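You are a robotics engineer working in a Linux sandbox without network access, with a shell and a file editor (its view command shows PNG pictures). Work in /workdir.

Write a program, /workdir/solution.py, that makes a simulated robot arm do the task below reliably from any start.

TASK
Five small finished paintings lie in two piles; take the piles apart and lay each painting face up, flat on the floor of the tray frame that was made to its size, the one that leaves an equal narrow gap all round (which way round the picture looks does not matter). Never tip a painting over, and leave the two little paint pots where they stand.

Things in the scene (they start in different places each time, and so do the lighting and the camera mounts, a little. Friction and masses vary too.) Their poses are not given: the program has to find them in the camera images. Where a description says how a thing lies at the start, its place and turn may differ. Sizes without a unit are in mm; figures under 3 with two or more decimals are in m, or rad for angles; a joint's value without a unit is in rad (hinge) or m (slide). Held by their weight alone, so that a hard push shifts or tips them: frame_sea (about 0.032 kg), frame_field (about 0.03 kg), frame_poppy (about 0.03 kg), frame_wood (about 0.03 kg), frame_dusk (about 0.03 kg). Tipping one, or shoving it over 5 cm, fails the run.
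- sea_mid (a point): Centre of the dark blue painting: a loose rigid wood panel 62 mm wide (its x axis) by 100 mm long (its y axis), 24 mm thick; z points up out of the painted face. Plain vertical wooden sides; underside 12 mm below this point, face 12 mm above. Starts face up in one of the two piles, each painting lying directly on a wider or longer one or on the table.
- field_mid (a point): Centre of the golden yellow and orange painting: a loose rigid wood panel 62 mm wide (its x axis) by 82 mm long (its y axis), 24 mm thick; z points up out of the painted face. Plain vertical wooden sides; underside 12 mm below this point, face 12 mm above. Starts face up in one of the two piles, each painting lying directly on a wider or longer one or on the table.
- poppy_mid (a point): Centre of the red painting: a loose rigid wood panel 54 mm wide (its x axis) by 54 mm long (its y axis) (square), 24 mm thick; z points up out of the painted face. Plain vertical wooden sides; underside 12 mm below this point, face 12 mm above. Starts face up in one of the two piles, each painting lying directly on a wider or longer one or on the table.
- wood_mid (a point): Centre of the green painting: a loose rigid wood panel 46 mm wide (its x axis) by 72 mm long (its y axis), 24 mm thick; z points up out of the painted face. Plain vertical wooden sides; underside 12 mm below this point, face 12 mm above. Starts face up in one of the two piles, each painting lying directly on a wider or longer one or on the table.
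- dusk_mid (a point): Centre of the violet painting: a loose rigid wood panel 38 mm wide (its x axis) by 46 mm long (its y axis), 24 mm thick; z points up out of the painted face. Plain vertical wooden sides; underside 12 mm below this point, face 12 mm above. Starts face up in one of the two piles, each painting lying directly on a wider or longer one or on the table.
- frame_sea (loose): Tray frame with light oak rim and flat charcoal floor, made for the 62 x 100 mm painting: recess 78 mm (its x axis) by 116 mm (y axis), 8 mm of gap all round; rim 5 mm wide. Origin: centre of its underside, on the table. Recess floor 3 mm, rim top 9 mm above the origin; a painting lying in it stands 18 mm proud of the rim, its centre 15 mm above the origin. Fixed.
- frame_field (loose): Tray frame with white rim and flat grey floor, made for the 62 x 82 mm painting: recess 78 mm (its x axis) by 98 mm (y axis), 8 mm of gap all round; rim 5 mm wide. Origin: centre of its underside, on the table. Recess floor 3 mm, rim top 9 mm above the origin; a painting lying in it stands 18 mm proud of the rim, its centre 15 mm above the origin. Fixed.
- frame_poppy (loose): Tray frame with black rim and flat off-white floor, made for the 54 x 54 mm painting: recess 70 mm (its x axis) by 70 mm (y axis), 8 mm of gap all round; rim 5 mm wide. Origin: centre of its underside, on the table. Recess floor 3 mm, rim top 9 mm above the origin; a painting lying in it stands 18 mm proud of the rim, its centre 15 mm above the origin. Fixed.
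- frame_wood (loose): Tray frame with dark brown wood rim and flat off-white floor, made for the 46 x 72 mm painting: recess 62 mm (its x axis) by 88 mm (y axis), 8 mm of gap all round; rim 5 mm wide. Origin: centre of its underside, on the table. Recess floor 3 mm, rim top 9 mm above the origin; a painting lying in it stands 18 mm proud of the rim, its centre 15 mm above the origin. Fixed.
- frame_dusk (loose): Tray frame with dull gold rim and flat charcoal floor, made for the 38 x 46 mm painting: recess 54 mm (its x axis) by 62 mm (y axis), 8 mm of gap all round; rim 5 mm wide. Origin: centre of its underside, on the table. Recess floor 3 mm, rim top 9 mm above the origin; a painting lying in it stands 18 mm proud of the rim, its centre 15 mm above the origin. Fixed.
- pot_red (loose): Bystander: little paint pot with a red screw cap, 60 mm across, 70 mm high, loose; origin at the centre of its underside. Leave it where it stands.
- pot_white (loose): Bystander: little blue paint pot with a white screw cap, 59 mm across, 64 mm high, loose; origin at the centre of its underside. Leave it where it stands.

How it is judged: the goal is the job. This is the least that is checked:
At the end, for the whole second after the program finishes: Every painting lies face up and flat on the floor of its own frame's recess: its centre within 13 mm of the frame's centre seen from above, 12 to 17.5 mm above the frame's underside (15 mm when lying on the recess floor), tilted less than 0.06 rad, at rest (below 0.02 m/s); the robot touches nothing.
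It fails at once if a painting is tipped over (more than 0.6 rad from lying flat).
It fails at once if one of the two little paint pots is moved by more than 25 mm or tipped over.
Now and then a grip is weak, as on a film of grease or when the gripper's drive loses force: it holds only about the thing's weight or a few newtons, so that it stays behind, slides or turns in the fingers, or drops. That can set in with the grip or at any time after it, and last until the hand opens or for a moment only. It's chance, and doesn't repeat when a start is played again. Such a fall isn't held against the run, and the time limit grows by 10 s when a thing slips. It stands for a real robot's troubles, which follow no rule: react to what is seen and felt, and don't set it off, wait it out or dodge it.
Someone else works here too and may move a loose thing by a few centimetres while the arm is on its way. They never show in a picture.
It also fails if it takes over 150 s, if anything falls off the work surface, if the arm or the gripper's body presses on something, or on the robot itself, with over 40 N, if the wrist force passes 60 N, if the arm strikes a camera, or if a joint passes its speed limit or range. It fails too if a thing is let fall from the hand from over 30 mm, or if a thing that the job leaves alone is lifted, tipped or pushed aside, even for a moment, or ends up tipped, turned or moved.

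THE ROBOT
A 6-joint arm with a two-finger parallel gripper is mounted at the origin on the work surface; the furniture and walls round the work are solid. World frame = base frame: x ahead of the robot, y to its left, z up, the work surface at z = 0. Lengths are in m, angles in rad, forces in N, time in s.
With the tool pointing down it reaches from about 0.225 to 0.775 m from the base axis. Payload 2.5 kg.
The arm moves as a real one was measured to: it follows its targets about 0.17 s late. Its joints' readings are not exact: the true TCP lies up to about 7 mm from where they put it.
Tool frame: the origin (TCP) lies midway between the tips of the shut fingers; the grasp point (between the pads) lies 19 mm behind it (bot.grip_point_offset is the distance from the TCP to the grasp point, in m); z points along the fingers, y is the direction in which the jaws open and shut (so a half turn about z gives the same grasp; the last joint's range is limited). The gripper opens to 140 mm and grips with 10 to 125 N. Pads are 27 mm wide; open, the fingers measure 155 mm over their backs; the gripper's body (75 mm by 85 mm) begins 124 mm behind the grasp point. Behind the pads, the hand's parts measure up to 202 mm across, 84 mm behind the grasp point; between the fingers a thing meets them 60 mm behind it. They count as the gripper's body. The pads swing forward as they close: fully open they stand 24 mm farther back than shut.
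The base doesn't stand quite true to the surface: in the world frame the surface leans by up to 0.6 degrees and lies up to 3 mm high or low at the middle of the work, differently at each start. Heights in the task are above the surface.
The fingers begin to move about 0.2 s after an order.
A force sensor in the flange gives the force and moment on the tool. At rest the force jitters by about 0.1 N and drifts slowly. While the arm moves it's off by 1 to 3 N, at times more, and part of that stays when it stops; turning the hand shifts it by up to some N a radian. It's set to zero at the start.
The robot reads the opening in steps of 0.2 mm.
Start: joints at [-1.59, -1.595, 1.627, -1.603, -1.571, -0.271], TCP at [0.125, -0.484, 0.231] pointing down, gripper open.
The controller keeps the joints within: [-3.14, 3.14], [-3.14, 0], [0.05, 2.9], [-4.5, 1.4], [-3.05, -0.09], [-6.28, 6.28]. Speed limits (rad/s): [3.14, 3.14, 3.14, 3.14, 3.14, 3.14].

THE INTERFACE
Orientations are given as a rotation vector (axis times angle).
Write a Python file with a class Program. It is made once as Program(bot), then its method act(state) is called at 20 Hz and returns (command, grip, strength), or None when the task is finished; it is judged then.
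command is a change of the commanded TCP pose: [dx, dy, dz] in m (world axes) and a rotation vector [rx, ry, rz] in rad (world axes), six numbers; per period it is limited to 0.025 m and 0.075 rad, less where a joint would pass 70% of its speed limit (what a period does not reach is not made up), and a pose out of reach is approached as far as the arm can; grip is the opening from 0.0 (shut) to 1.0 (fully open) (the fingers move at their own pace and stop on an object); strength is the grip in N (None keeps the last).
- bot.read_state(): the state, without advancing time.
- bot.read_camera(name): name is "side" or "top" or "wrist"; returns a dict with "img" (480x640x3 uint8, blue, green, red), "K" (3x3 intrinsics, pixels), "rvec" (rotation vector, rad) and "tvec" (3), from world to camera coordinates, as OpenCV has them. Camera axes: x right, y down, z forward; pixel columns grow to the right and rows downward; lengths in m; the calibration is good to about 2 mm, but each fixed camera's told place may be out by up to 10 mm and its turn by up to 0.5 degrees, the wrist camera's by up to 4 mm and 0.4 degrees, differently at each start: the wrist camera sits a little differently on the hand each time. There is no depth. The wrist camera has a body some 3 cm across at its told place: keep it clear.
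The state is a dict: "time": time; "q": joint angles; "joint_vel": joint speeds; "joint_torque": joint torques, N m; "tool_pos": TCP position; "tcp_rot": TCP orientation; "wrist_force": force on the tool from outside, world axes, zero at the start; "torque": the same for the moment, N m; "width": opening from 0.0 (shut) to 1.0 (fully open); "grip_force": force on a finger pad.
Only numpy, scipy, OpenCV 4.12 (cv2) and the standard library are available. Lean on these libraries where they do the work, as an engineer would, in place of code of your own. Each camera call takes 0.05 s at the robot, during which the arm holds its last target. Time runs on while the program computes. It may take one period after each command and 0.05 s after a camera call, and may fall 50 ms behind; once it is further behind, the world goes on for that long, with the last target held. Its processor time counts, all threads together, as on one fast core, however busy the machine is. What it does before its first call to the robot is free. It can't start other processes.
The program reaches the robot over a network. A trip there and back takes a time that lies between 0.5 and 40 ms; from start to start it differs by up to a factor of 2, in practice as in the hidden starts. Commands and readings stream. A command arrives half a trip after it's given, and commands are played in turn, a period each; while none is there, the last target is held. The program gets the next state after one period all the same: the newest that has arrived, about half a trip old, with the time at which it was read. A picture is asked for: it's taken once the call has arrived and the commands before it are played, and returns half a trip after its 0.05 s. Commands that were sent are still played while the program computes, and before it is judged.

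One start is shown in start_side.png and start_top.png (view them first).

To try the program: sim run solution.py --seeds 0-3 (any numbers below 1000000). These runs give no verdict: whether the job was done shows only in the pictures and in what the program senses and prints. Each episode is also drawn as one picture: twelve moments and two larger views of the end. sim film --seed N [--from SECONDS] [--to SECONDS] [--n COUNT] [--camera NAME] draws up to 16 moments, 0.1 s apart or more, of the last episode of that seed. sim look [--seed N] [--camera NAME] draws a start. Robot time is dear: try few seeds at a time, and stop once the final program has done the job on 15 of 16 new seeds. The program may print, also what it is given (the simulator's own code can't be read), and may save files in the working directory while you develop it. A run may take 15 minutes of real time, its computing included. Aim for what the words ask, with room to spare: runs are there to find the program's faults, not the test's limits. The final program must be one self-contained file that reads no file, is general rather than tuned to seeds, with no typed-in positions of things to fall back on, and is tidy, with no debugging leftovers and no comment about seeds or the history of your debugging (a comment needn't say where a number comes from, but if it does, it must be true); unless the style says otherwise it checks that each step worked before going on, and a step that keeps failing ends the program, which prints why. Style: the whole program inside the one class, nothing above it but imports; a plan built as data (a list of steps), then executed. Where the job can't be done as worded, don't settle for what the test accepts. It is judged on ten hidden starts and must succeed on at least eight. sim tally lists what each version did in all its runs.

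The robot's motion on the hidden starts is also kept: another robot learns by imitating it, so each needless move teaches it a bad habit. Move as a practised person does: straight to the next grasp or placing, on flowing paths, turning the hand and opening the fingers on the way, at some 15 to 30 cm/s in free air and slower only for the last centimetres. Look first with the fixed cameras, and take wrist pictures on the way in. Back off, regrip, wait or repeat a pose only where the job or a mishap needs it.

View /workdir/start_side.png

View /workdir/start_top.png

```bash
cd /workdir; ls -la; sim --help; sim run --help; sim look --help; sim film --help; nproc; python3 -V
```

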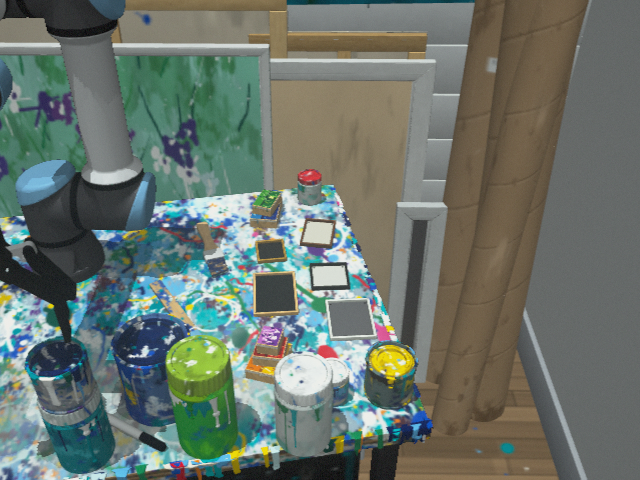

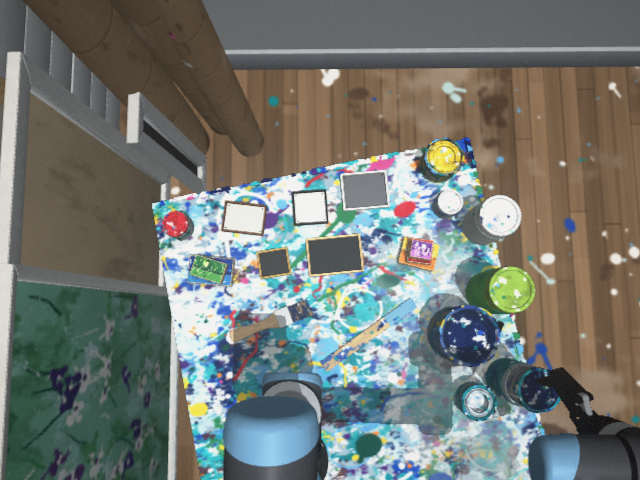

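```text
total 1012
drwxr-xr-x  3 agent agent   4096 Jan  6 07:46 .
drwxr-xr-x 23 root  root    4096 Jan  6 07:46 ..
drwxr-xr-x  2 agent agent   4096 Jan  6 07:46 pics
-rw-r--r--  1 agent agent 510163 Jan  1  1970 start_side.png
-rw-r--r--  1 agent agent 511153 Jan  1  1970 start_top.png
usage: sim [-h] {run,look,film,tally} ...

positional arguments:
  {run,look,film,tally}

options:
  -h, --help            show this help message and exit
usage: sim run [-h] [--seeds SEEDS] [--film] program

positional arguments:
  program

options:
  -h, --help     show this help message and exit
  --seeds SEEDS
  --film
usage: sim look [-h] [--seed SEED] [--camera CAMERA]

options:
  -h, --help       show this help message and exit
  --seed SEED
  --camera CAMERA
usage: sim film [-h] [--seed SEED] [--from START] [--to STOP] [--n N]
                [--camera CAMERA]

options:
  -h, --help       show this help message and exit
  --seed SEED
  --from START
  --to STOP
  --n N
  --camera CAMERA
4
Python 3.13.15
```

```bash
cd /workdir; for s in 1 2 3; do sim look --seed $s; done; sim look --seed 1 --camera wrist; ls pics; python3 -c "import cv2,scipy,numpy;print(cv2.__version__,scipy.__version__,numpy.__version__)"; pip list 2>/dev/null
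```

```text
picture: /workdir/pics/look_1.png
picture: /workdir/pics/look_2.png
picture: /workdir/pics/look_3.png
picture: /workdir/pics/look_4.png
look_1.png
look_2.png
look_3.png
look_4.png
4.12.0 1.16.1 2.3.5
```

View /workdir/pics/look_1.png

View /workdir/pics/look_2.png

View /workdir/pics/look_3.png

View /workdir/pics/look_4.png

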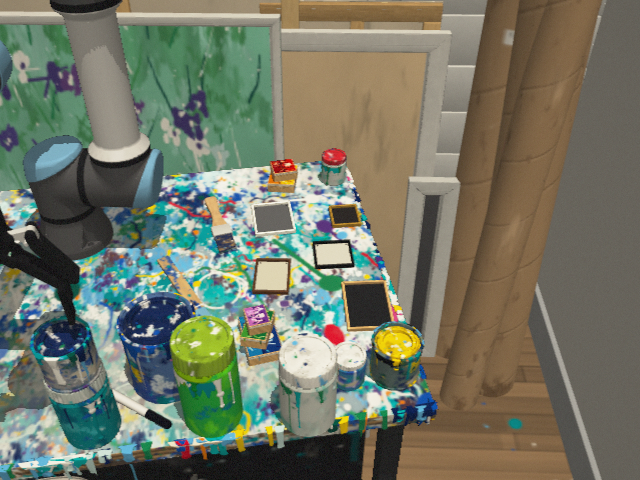

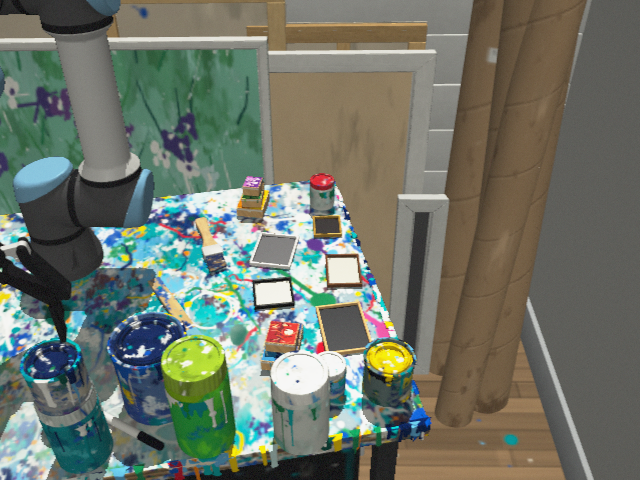

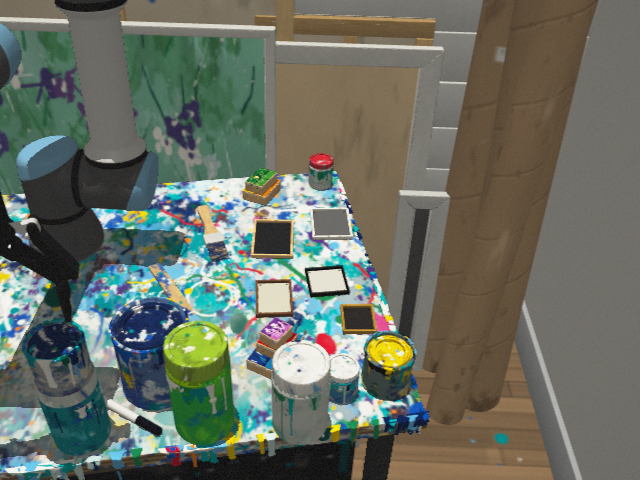

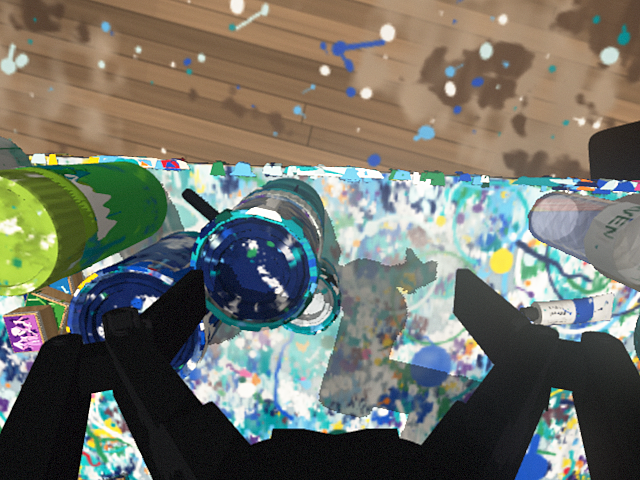

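```bash
cd /workdir; mkdir -p dev data; cat > dev/grab.py <<'E'
import numpy as np, pickle, os, time
class Program:
    def __init__(s, bot):
        s.bot=bot
    def act(s, st):
        d={n:s.bot.read_camera(n) for n in ("top","side","wrist")}
        d['st']=st
        k=len([f for f in os.listdir('/workdir/data') if f.startswith('g')])
        pickle.dump(d,open('/workdir/data/g%02d.pkl'%k,'wb'))
        print(k, os.getcwd(), st, s.bot.grip_point_offset, [a for a in dir(s.bot) if a[0]!='_'])
        for n in ("top","side","wrist"): print(n,d[n]['K'].tolist(),d[n]['rvec'],d[n]['tvec'])
        return None
E
time sim run dev/grab.py --seeds 0-1; ls data pics
```

```text
seed 0: ran (1.52 s)
  peaks (forces smoothed over 0.04 s; joint_speed as a share of its limit): {'wrist_N': 0.02, 'joint_speed': 0.0}
  printed:
    1 /workdir {'time': 0.0, 'q': array([-1.590312, -1.5945  ,  1.627212, -1.6035  , -1.5708  , -0.27132 ]), 'joint_vel': array([ 0.00093867, -0.00046864, -0.00204235, -0.00068311, -0.00159756,
           -0.00016595]), 'joint_torque': array([-6.15375400e-02, -2.25108976e+01, -2.36920218e+01, -2.64947604e+00,
            1.19126455e-03,  8.70778998e-03]), 'tool_pos': array([ 0.12457284, -0.48423748,  0.23119296]), 'tcp_rot': array([-2.48280072e+00,  1.92490956e+00,  1.24389580e-05]), 'wrist_force': array([0., 0., 0.]), 'torque': array([-5.09248747e-05, -7.16529256e-04,  4.33435999e-04]), 'grip_force': 0.0, 'width': 1.0003499999999999} 0.0188 ['MotionError', 'grip_point_offset', 'read_camera', 'read_state']
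    top [[595.1190373544947, 0.0, 320.8599391793687], [0.0, 595.1190373544947, 233.71000497999648], [0.0, 0.0, 1.0]] [ 2.14342899 -2.14448232  0.1526062 ] [-0.03935878  0.52155954  1.30948544]
    side [[661.1949430515932, 0.0, 304.09694821841777], [0.0, 661.1949430515932, 244.56097231640243], [0.0, 0.0, 1.0]] [ 2.24200829  0.00730252 -0.0330912 ] [-0.48998393  0.0179074   1.41306671]
    wrist [[376.1359473131149, 0.0, 325.98979146983936], [0.0, 376.1359473131149, 237.8457506907259], [0.0, 0.0, 1.0]] [-0.38606759  3.06879605  0.35168659] [0.00586867 0.45858598 0.57323015]
seed 1: ran (1.62 s, 0.08 s of it while the program computed)
  peaks (forces smoothed over 0.04 s; joint_speed as a share of its limit): {'wrist_N': 0.02, 'joint_speed': 0.0}
  printed:
    0 /workdir {'time': 0.0, 'q': array([-1.5903  , -1.5945  ,  1.6272  , -1.603512, -1.5708  , -0.271296]), 'joint_vel': array([-0.000307  ,  0.00041963, -0.00126897, -0.00028928,  0.00229024,
            0.00159664]), 'joint_torque': array([ 2.28415021e-01, -2.28071319e+01, -2.36640239e+01, -2.63441371e+00,
            4.04182722e-02,  2.02220634e-02]), 'tool_pos': array([ 0.12457848, -0.48424439,  0.23120006]), 'tcp_rot': array([ 2.48278104e+00, -1.92491816e+00,  1.00745372e-05]), 'wrist_force': array([0., 0., 0.]), 'torque': array([0.00830498, 0.00553634, 0.00312941]), 'grip_force': 0.0, 'width': 1.0003499999999999} 0.0188 ['MotionError', 'grip_point_offset', 'read_camera', 'read_state']
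    top [[595.1190373544947, 0.0, 320.8599391793687], [0.0, 595.1190373544947, 233.71000497999648], [0.0, 0.0, 1.0]] [ 2.14403561 -2.18490394  0.1268026 ] [-0.04236934  0.48458524  1.31558445]
    side [[661.1949430515932, 0.0, 304.09694821841777], [0.0, 661.1949430515932, 244.56097231640243], [0.0, 0.0, 1.0]] [ 2.28025118  0.03353045 -0.04153462] [-0.49370576 -0.01778874  1.43057439]
    wrist [[376.1359473131149, 0.0, 325.98979146983936], [0.0, 376.1359473131149, 237.8457506907259], [0.0, 0.0, 1.0]] [-0.38606747  3.06879607  0.35168664] [0.0058706  0.45858542 0.57323301]
2 run
data:
g00.pkl
g01.pkl

pics:
look_1.png
look_2.png
look_3.png
look_4.png

real	0m33.813s
user	0m0.028s
sys	0m0.304s
```

```bash
cd /workdir; time sim run dev/grab.py --seeds 2-11 | grep -E "seed|/workdir" | cut -c1-40; cat > dev/util.py <<'E'
import numpy as np, cv2, pickle
def load(k): return pickle.load(open('/workdir/data/g%02d.pkl'%k,'rb'))
def Rt(c): return cv2.Rodrigues(np.array(c['rvec'],float))[0], np.array(c['tvec'],float)
def ortho(c,z=0,x0=0.1,x1=0.75,y0=-0.5,y1=0.5,res=0.001):
    R,t=Rt(c); K=np.array(c['K'])
    # col -> -y, row -> -x
    A=np.array([[0,-res,x1],[-res,0,y1],[0,0,z]])
    M=R@A; M[:,2]+=t
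    return cv2.warpPerspective(c['img'],K@M,(int((y1-y0)/res),int((x1-x0)/res)),flags=cv2.WARP_INVERSE_MAP|cv2.INTER_CUBIC)
E
cd dev; python3 -c "
from util import *
for k in range(2):
  d=load(k)
  for n in ('top','side','wrist'):
    R,t=Rt(d[n]); print(n,-R.T@t, R[2])
  Rh=cv2.Rodrigues(d['st']['tcp_rot'])[0]; print(Rh.T@(-R.T@t-d['st']['tool_pos'])); print(Rh.T@R.T); print(Rh)
ims=[ortho(load(k)['top'],x0=.25,x1=.7,y0=-.45,y1=.45) for k in range(12)]
cv2.imwrite('../pics/o1.png',np.vstack([np.hstack(ims[i:i+2]) for i in range(0,6,2)]))
cv2.imwrite('../pics/o2.png',np.vstack([np.hstack(ims[i:i+2]) for i in range(6,12,2)]))
"
```

```text
seed 2: ran (1.53 s)
    3 /workdir {'time': 0.0, 'q': array(
seed 3: ran (1.59 s, 0.08 s of it while 
    2 /workdir {'time': 0.0, 'q': array(
seed 4: ran (1.56 s)
    5 /workdir {'time': 0.0, 'q': array(
seed 5: ran (1.53 s)
    4 /workdir {'time': 0.0, 'q': array(
seed 6: ran (1.53 s)
    6 /workdir {'time': 0.0, 'q': array(
seed 7: ran (1.53 s)
    7 /workdir {'time': 0.0, 'q': array(
seed 8: ran (1.51 s)
    9 /workdir {'time': 0.0, 'q': array(
seed 9: ran (1.55 s)
    8 /workdir {'time': 0.0, 'q': array(
seed 10: ran (1.55 s)
    10 /workdir {'time': 0.0, 'q': array
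seed 11: ran (1.52 s)
    11 /workdir {'time': 0.0, 'q': array
top [ 0.33155535 -0.04540536  1.36212697] [ 0.11327078 -0.00454538 -0.99355376]
side [ 0.55241406 -1.07667583  0.90896247] [-0.04122034  0.7576601  -0.65134634]
wrist [ 0.14857956 -0.55694612  0.45460562] [-0.05628439  0.21914891 -0.97406664]
[ 0.07639204 -0.00512961 -0.22340452]
[[-1.47016586e-03 -9.74062344e-01 -2.26275031e-01]
 [ 9.99998890e-01 -1.48684098e-03 -9.67336786e-05]
 [-2.42210355e-04 -2.26274922e-01  9.74063448e-01]]
[[ 2.49140169e-01 -9.68467437e-01 -3.97817218e-06]
 [-9.68467437e-01 -2.49140169e-01 -1.55985878e-05]
 [ 1.41156018e-05  7.73896500e-06 -1.00000000e+00]]
top [ 0.32569138 -0.0446021   1.37122623] [ 0.14534073  0.00370094 -0.98937474]
side [ 0.52734175 -1.08667628  0.88216087] [-0.0264864   0.78274181 -0.62178271]
wrist [ 0.1485777  -0.55694648  0.45460273] [-0.0562844   0.21914887 -0.97406665]
[ 0.07639492 -0.00513199 -0.22341046]
[[-1.48209617e-03 -9.74067565e-01 -2.26252474e-01]
 [ 9.99998871e-01 -1.49991291e-03 -9.31613097e-05]
 [-2.48613596e-04 -2.26252356e-01  9.74068688e-01]]
[[ 2.49151790e-01 -9.68464447e-01 -3.51001294e-06]
 [-9.68464447e-01 -2.49151790e-01  8.39688979e-06]
 [-9.00661524e-06  1.30722262e-06 -1.00000000e+00]]

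real	0m43.634s
user	0m0.048s
sys	0m0.017s
```

View /workdir/pics/o1.png

View /workdir/pics/o2.png

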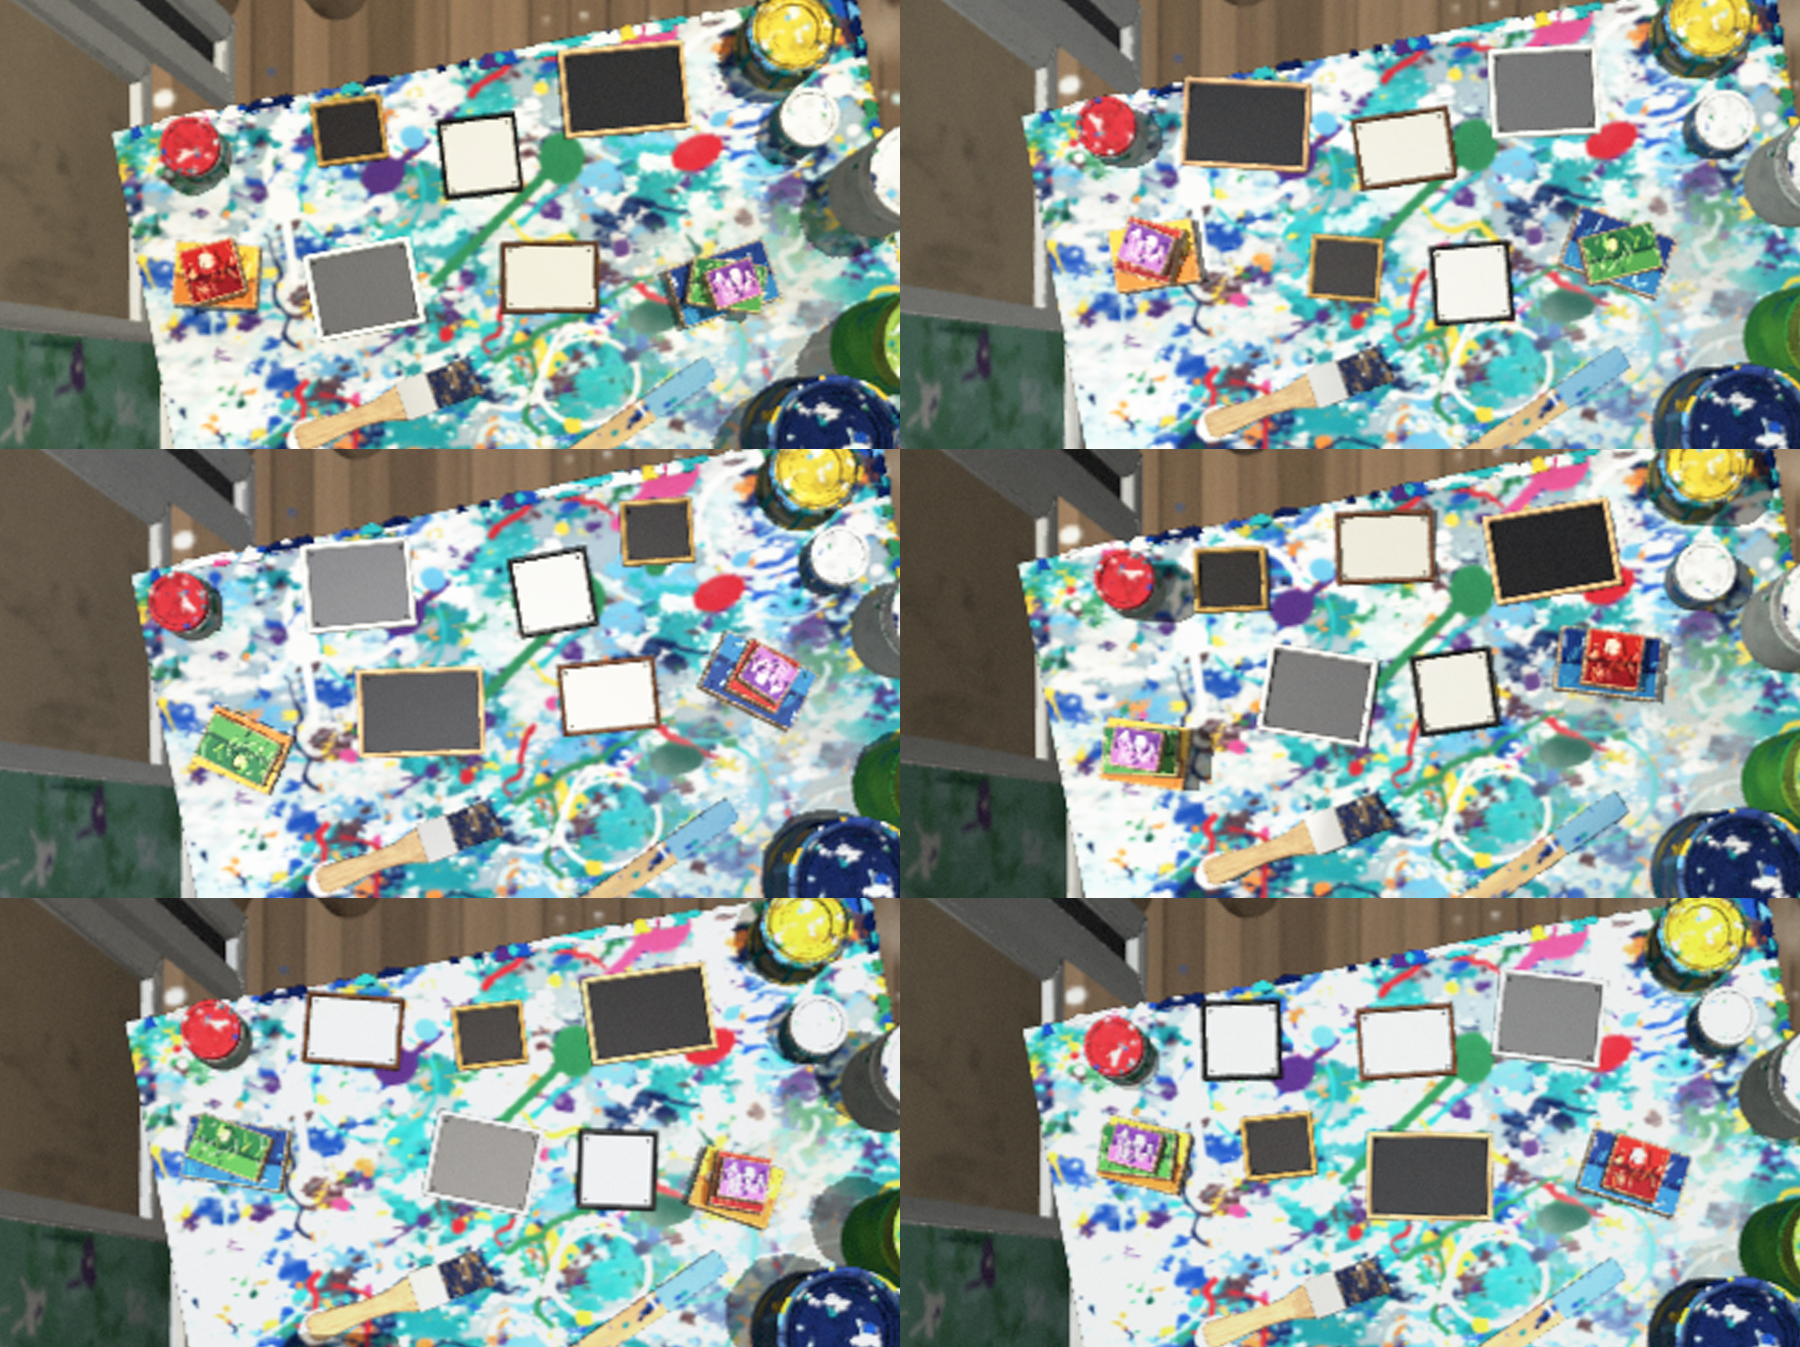

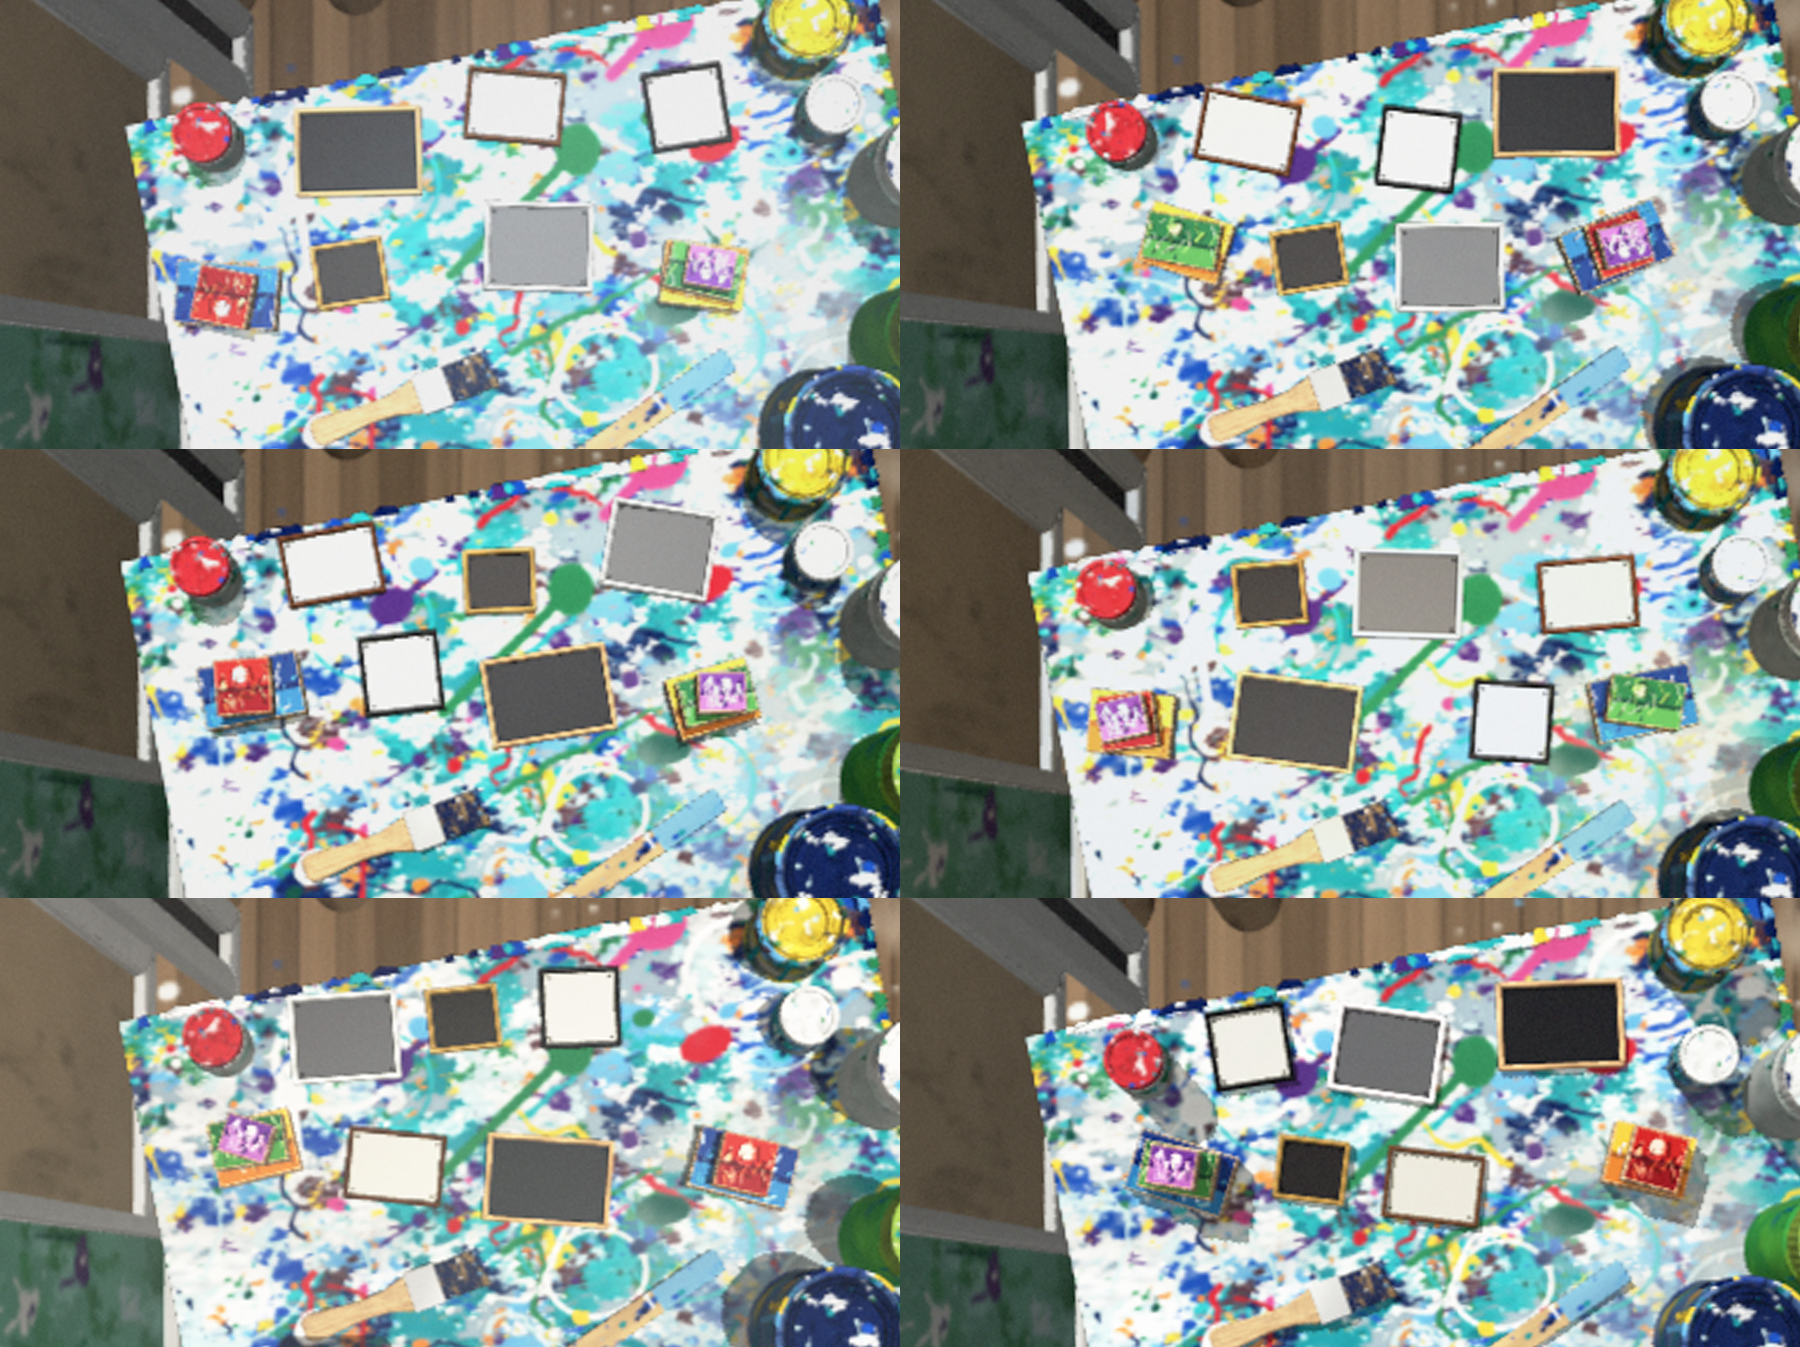

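```bash
cd /workdir/dev; python3 -c "
from util import *
d=load(1)
print(np.abs(d['top']['img'].astype(int)-cv2.imread('../start_top.png')).mean())
cv2.imwrite('../pics/a.png',np.hstack([cv2.resize(d['top']['img'][100:480,300:640],None,fx=2.5,fy=2.5,interpolation=cv2.INTER_CUBIC),cv2.resize(d['side']['img'][100:480,0:440],None,fx=2.5,fy=2.5,interpolation=cv2.INTER_CUBIC)]))
ims=[load(k)['wrist']['img'] for k in range(6)]
cv2.imwrite('../pics/b.png',np.vstack([np.hstack(ims[:3]),np.hstack(ims[3:])]))
"
```

View /workdir/pics/a.png

View /workdir/pics/b.png

```text
36.98082248263889
```

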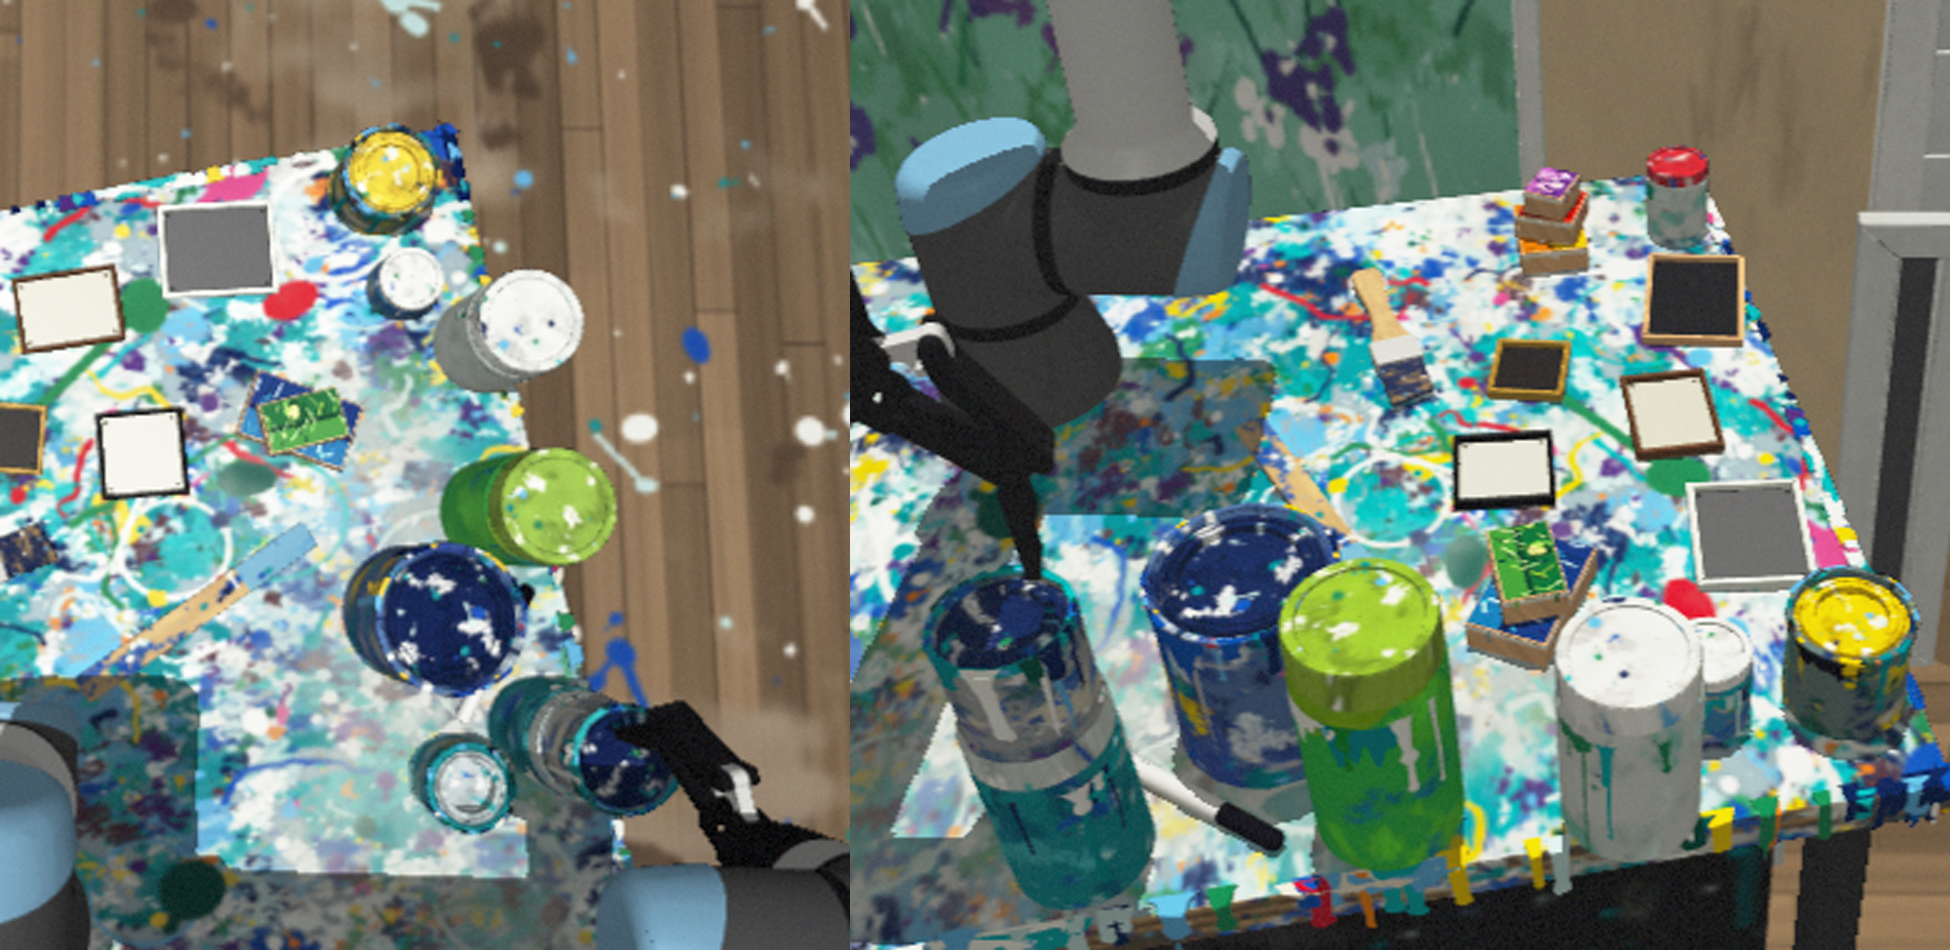

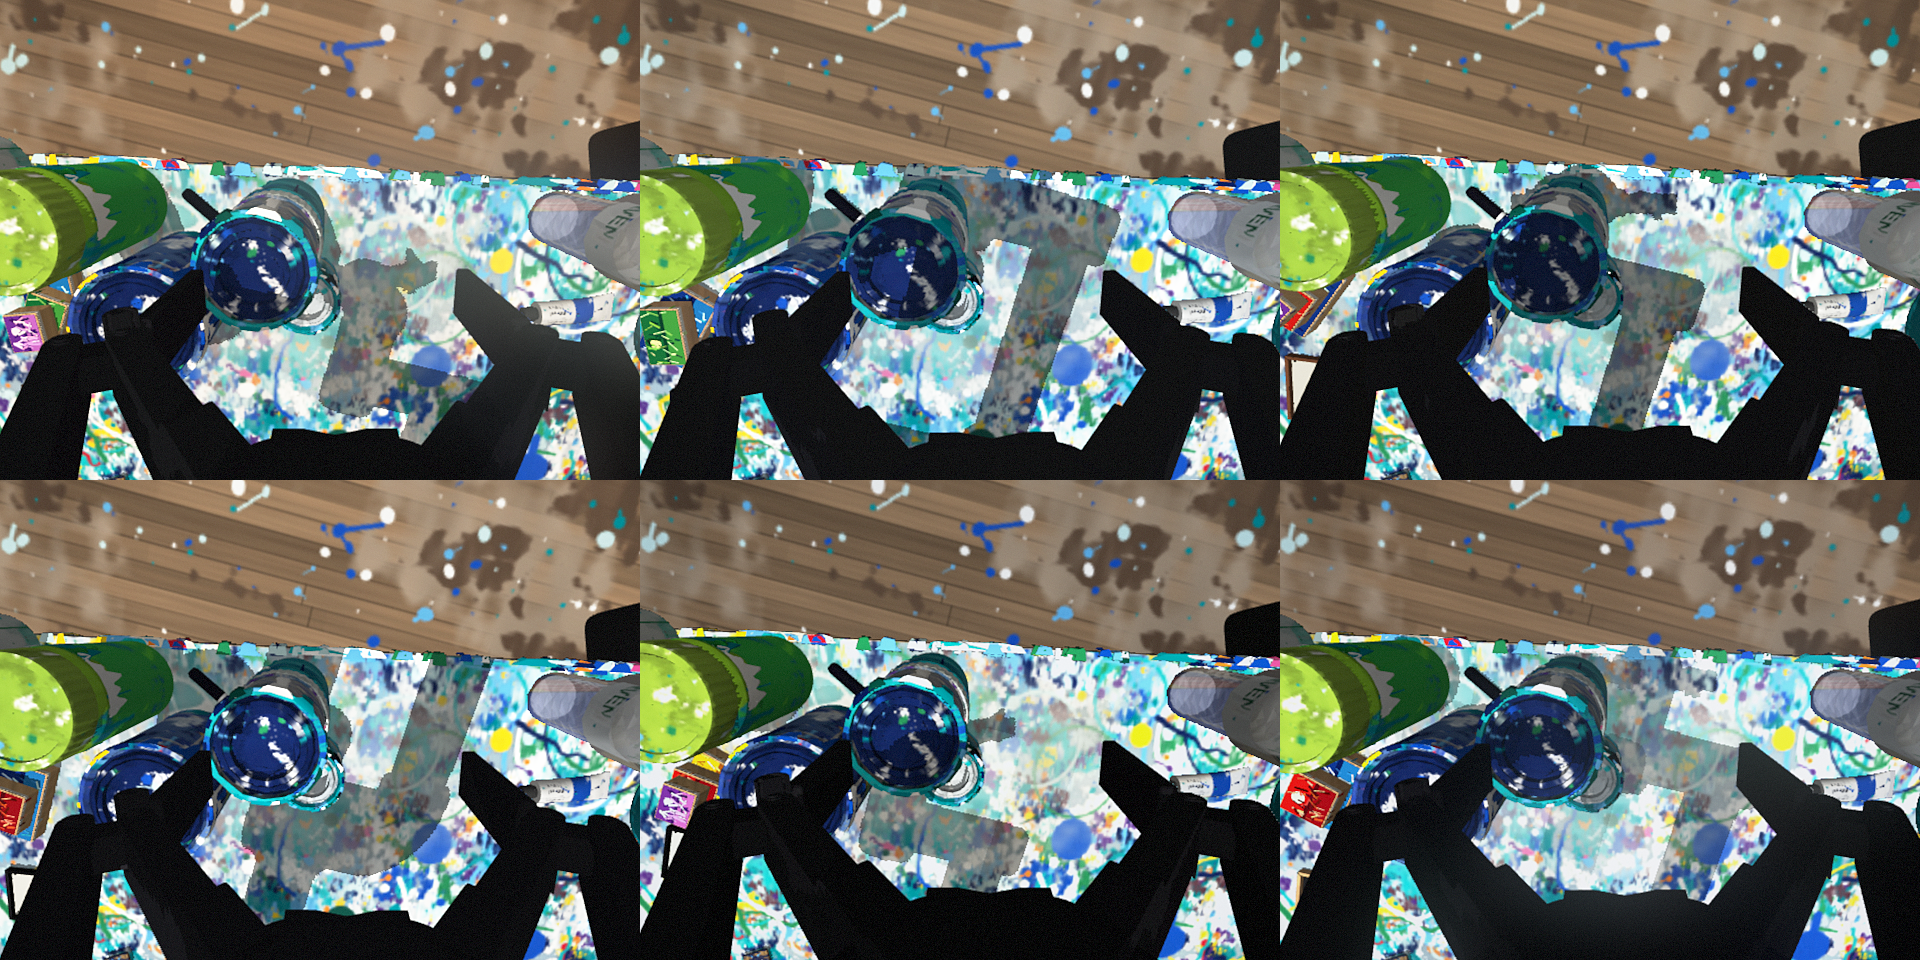

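```bash
cd /workdir/dev; python3 -c "
from util import *
d=load(1)
def P(c): R,t=Rt(c); return np.array(c['K'])@np.c_[R,t]
for n,a,b in [('green',(558,505),(1360,612)),('white',(531,321),(1629,651)),('blue',(452,618),(1240,572)),('stack',(622,758),(1003,622)),('yellow',(391,172),(1850,615)),('wpot',(411,279),(1712,650)),('greenp',(302,417),(1525,560))]:
  a=np.array(a)/2.5+(300,100); b=(np.array(b)-(850,0))/2.5+(0,100)
  X=cv2.triangulatePoints(P(d['top']),P(d['side']),a,b); print(n,(X[:3]/X[3]).ravel().round(3))
"
```

```text
green [ 0.361 -0.44   0.187]
white [ 0.513 -0.437  0.151]
blue [ 0.271 -0.365  0.143]
stack [ 0.171 -0.471  0.213]
yellow [ 0.657 -0.342  0.079]
wpot [ 0.565 -0.36   0.065]
greenp [ 0.44  -0.263  0.05 ]
```

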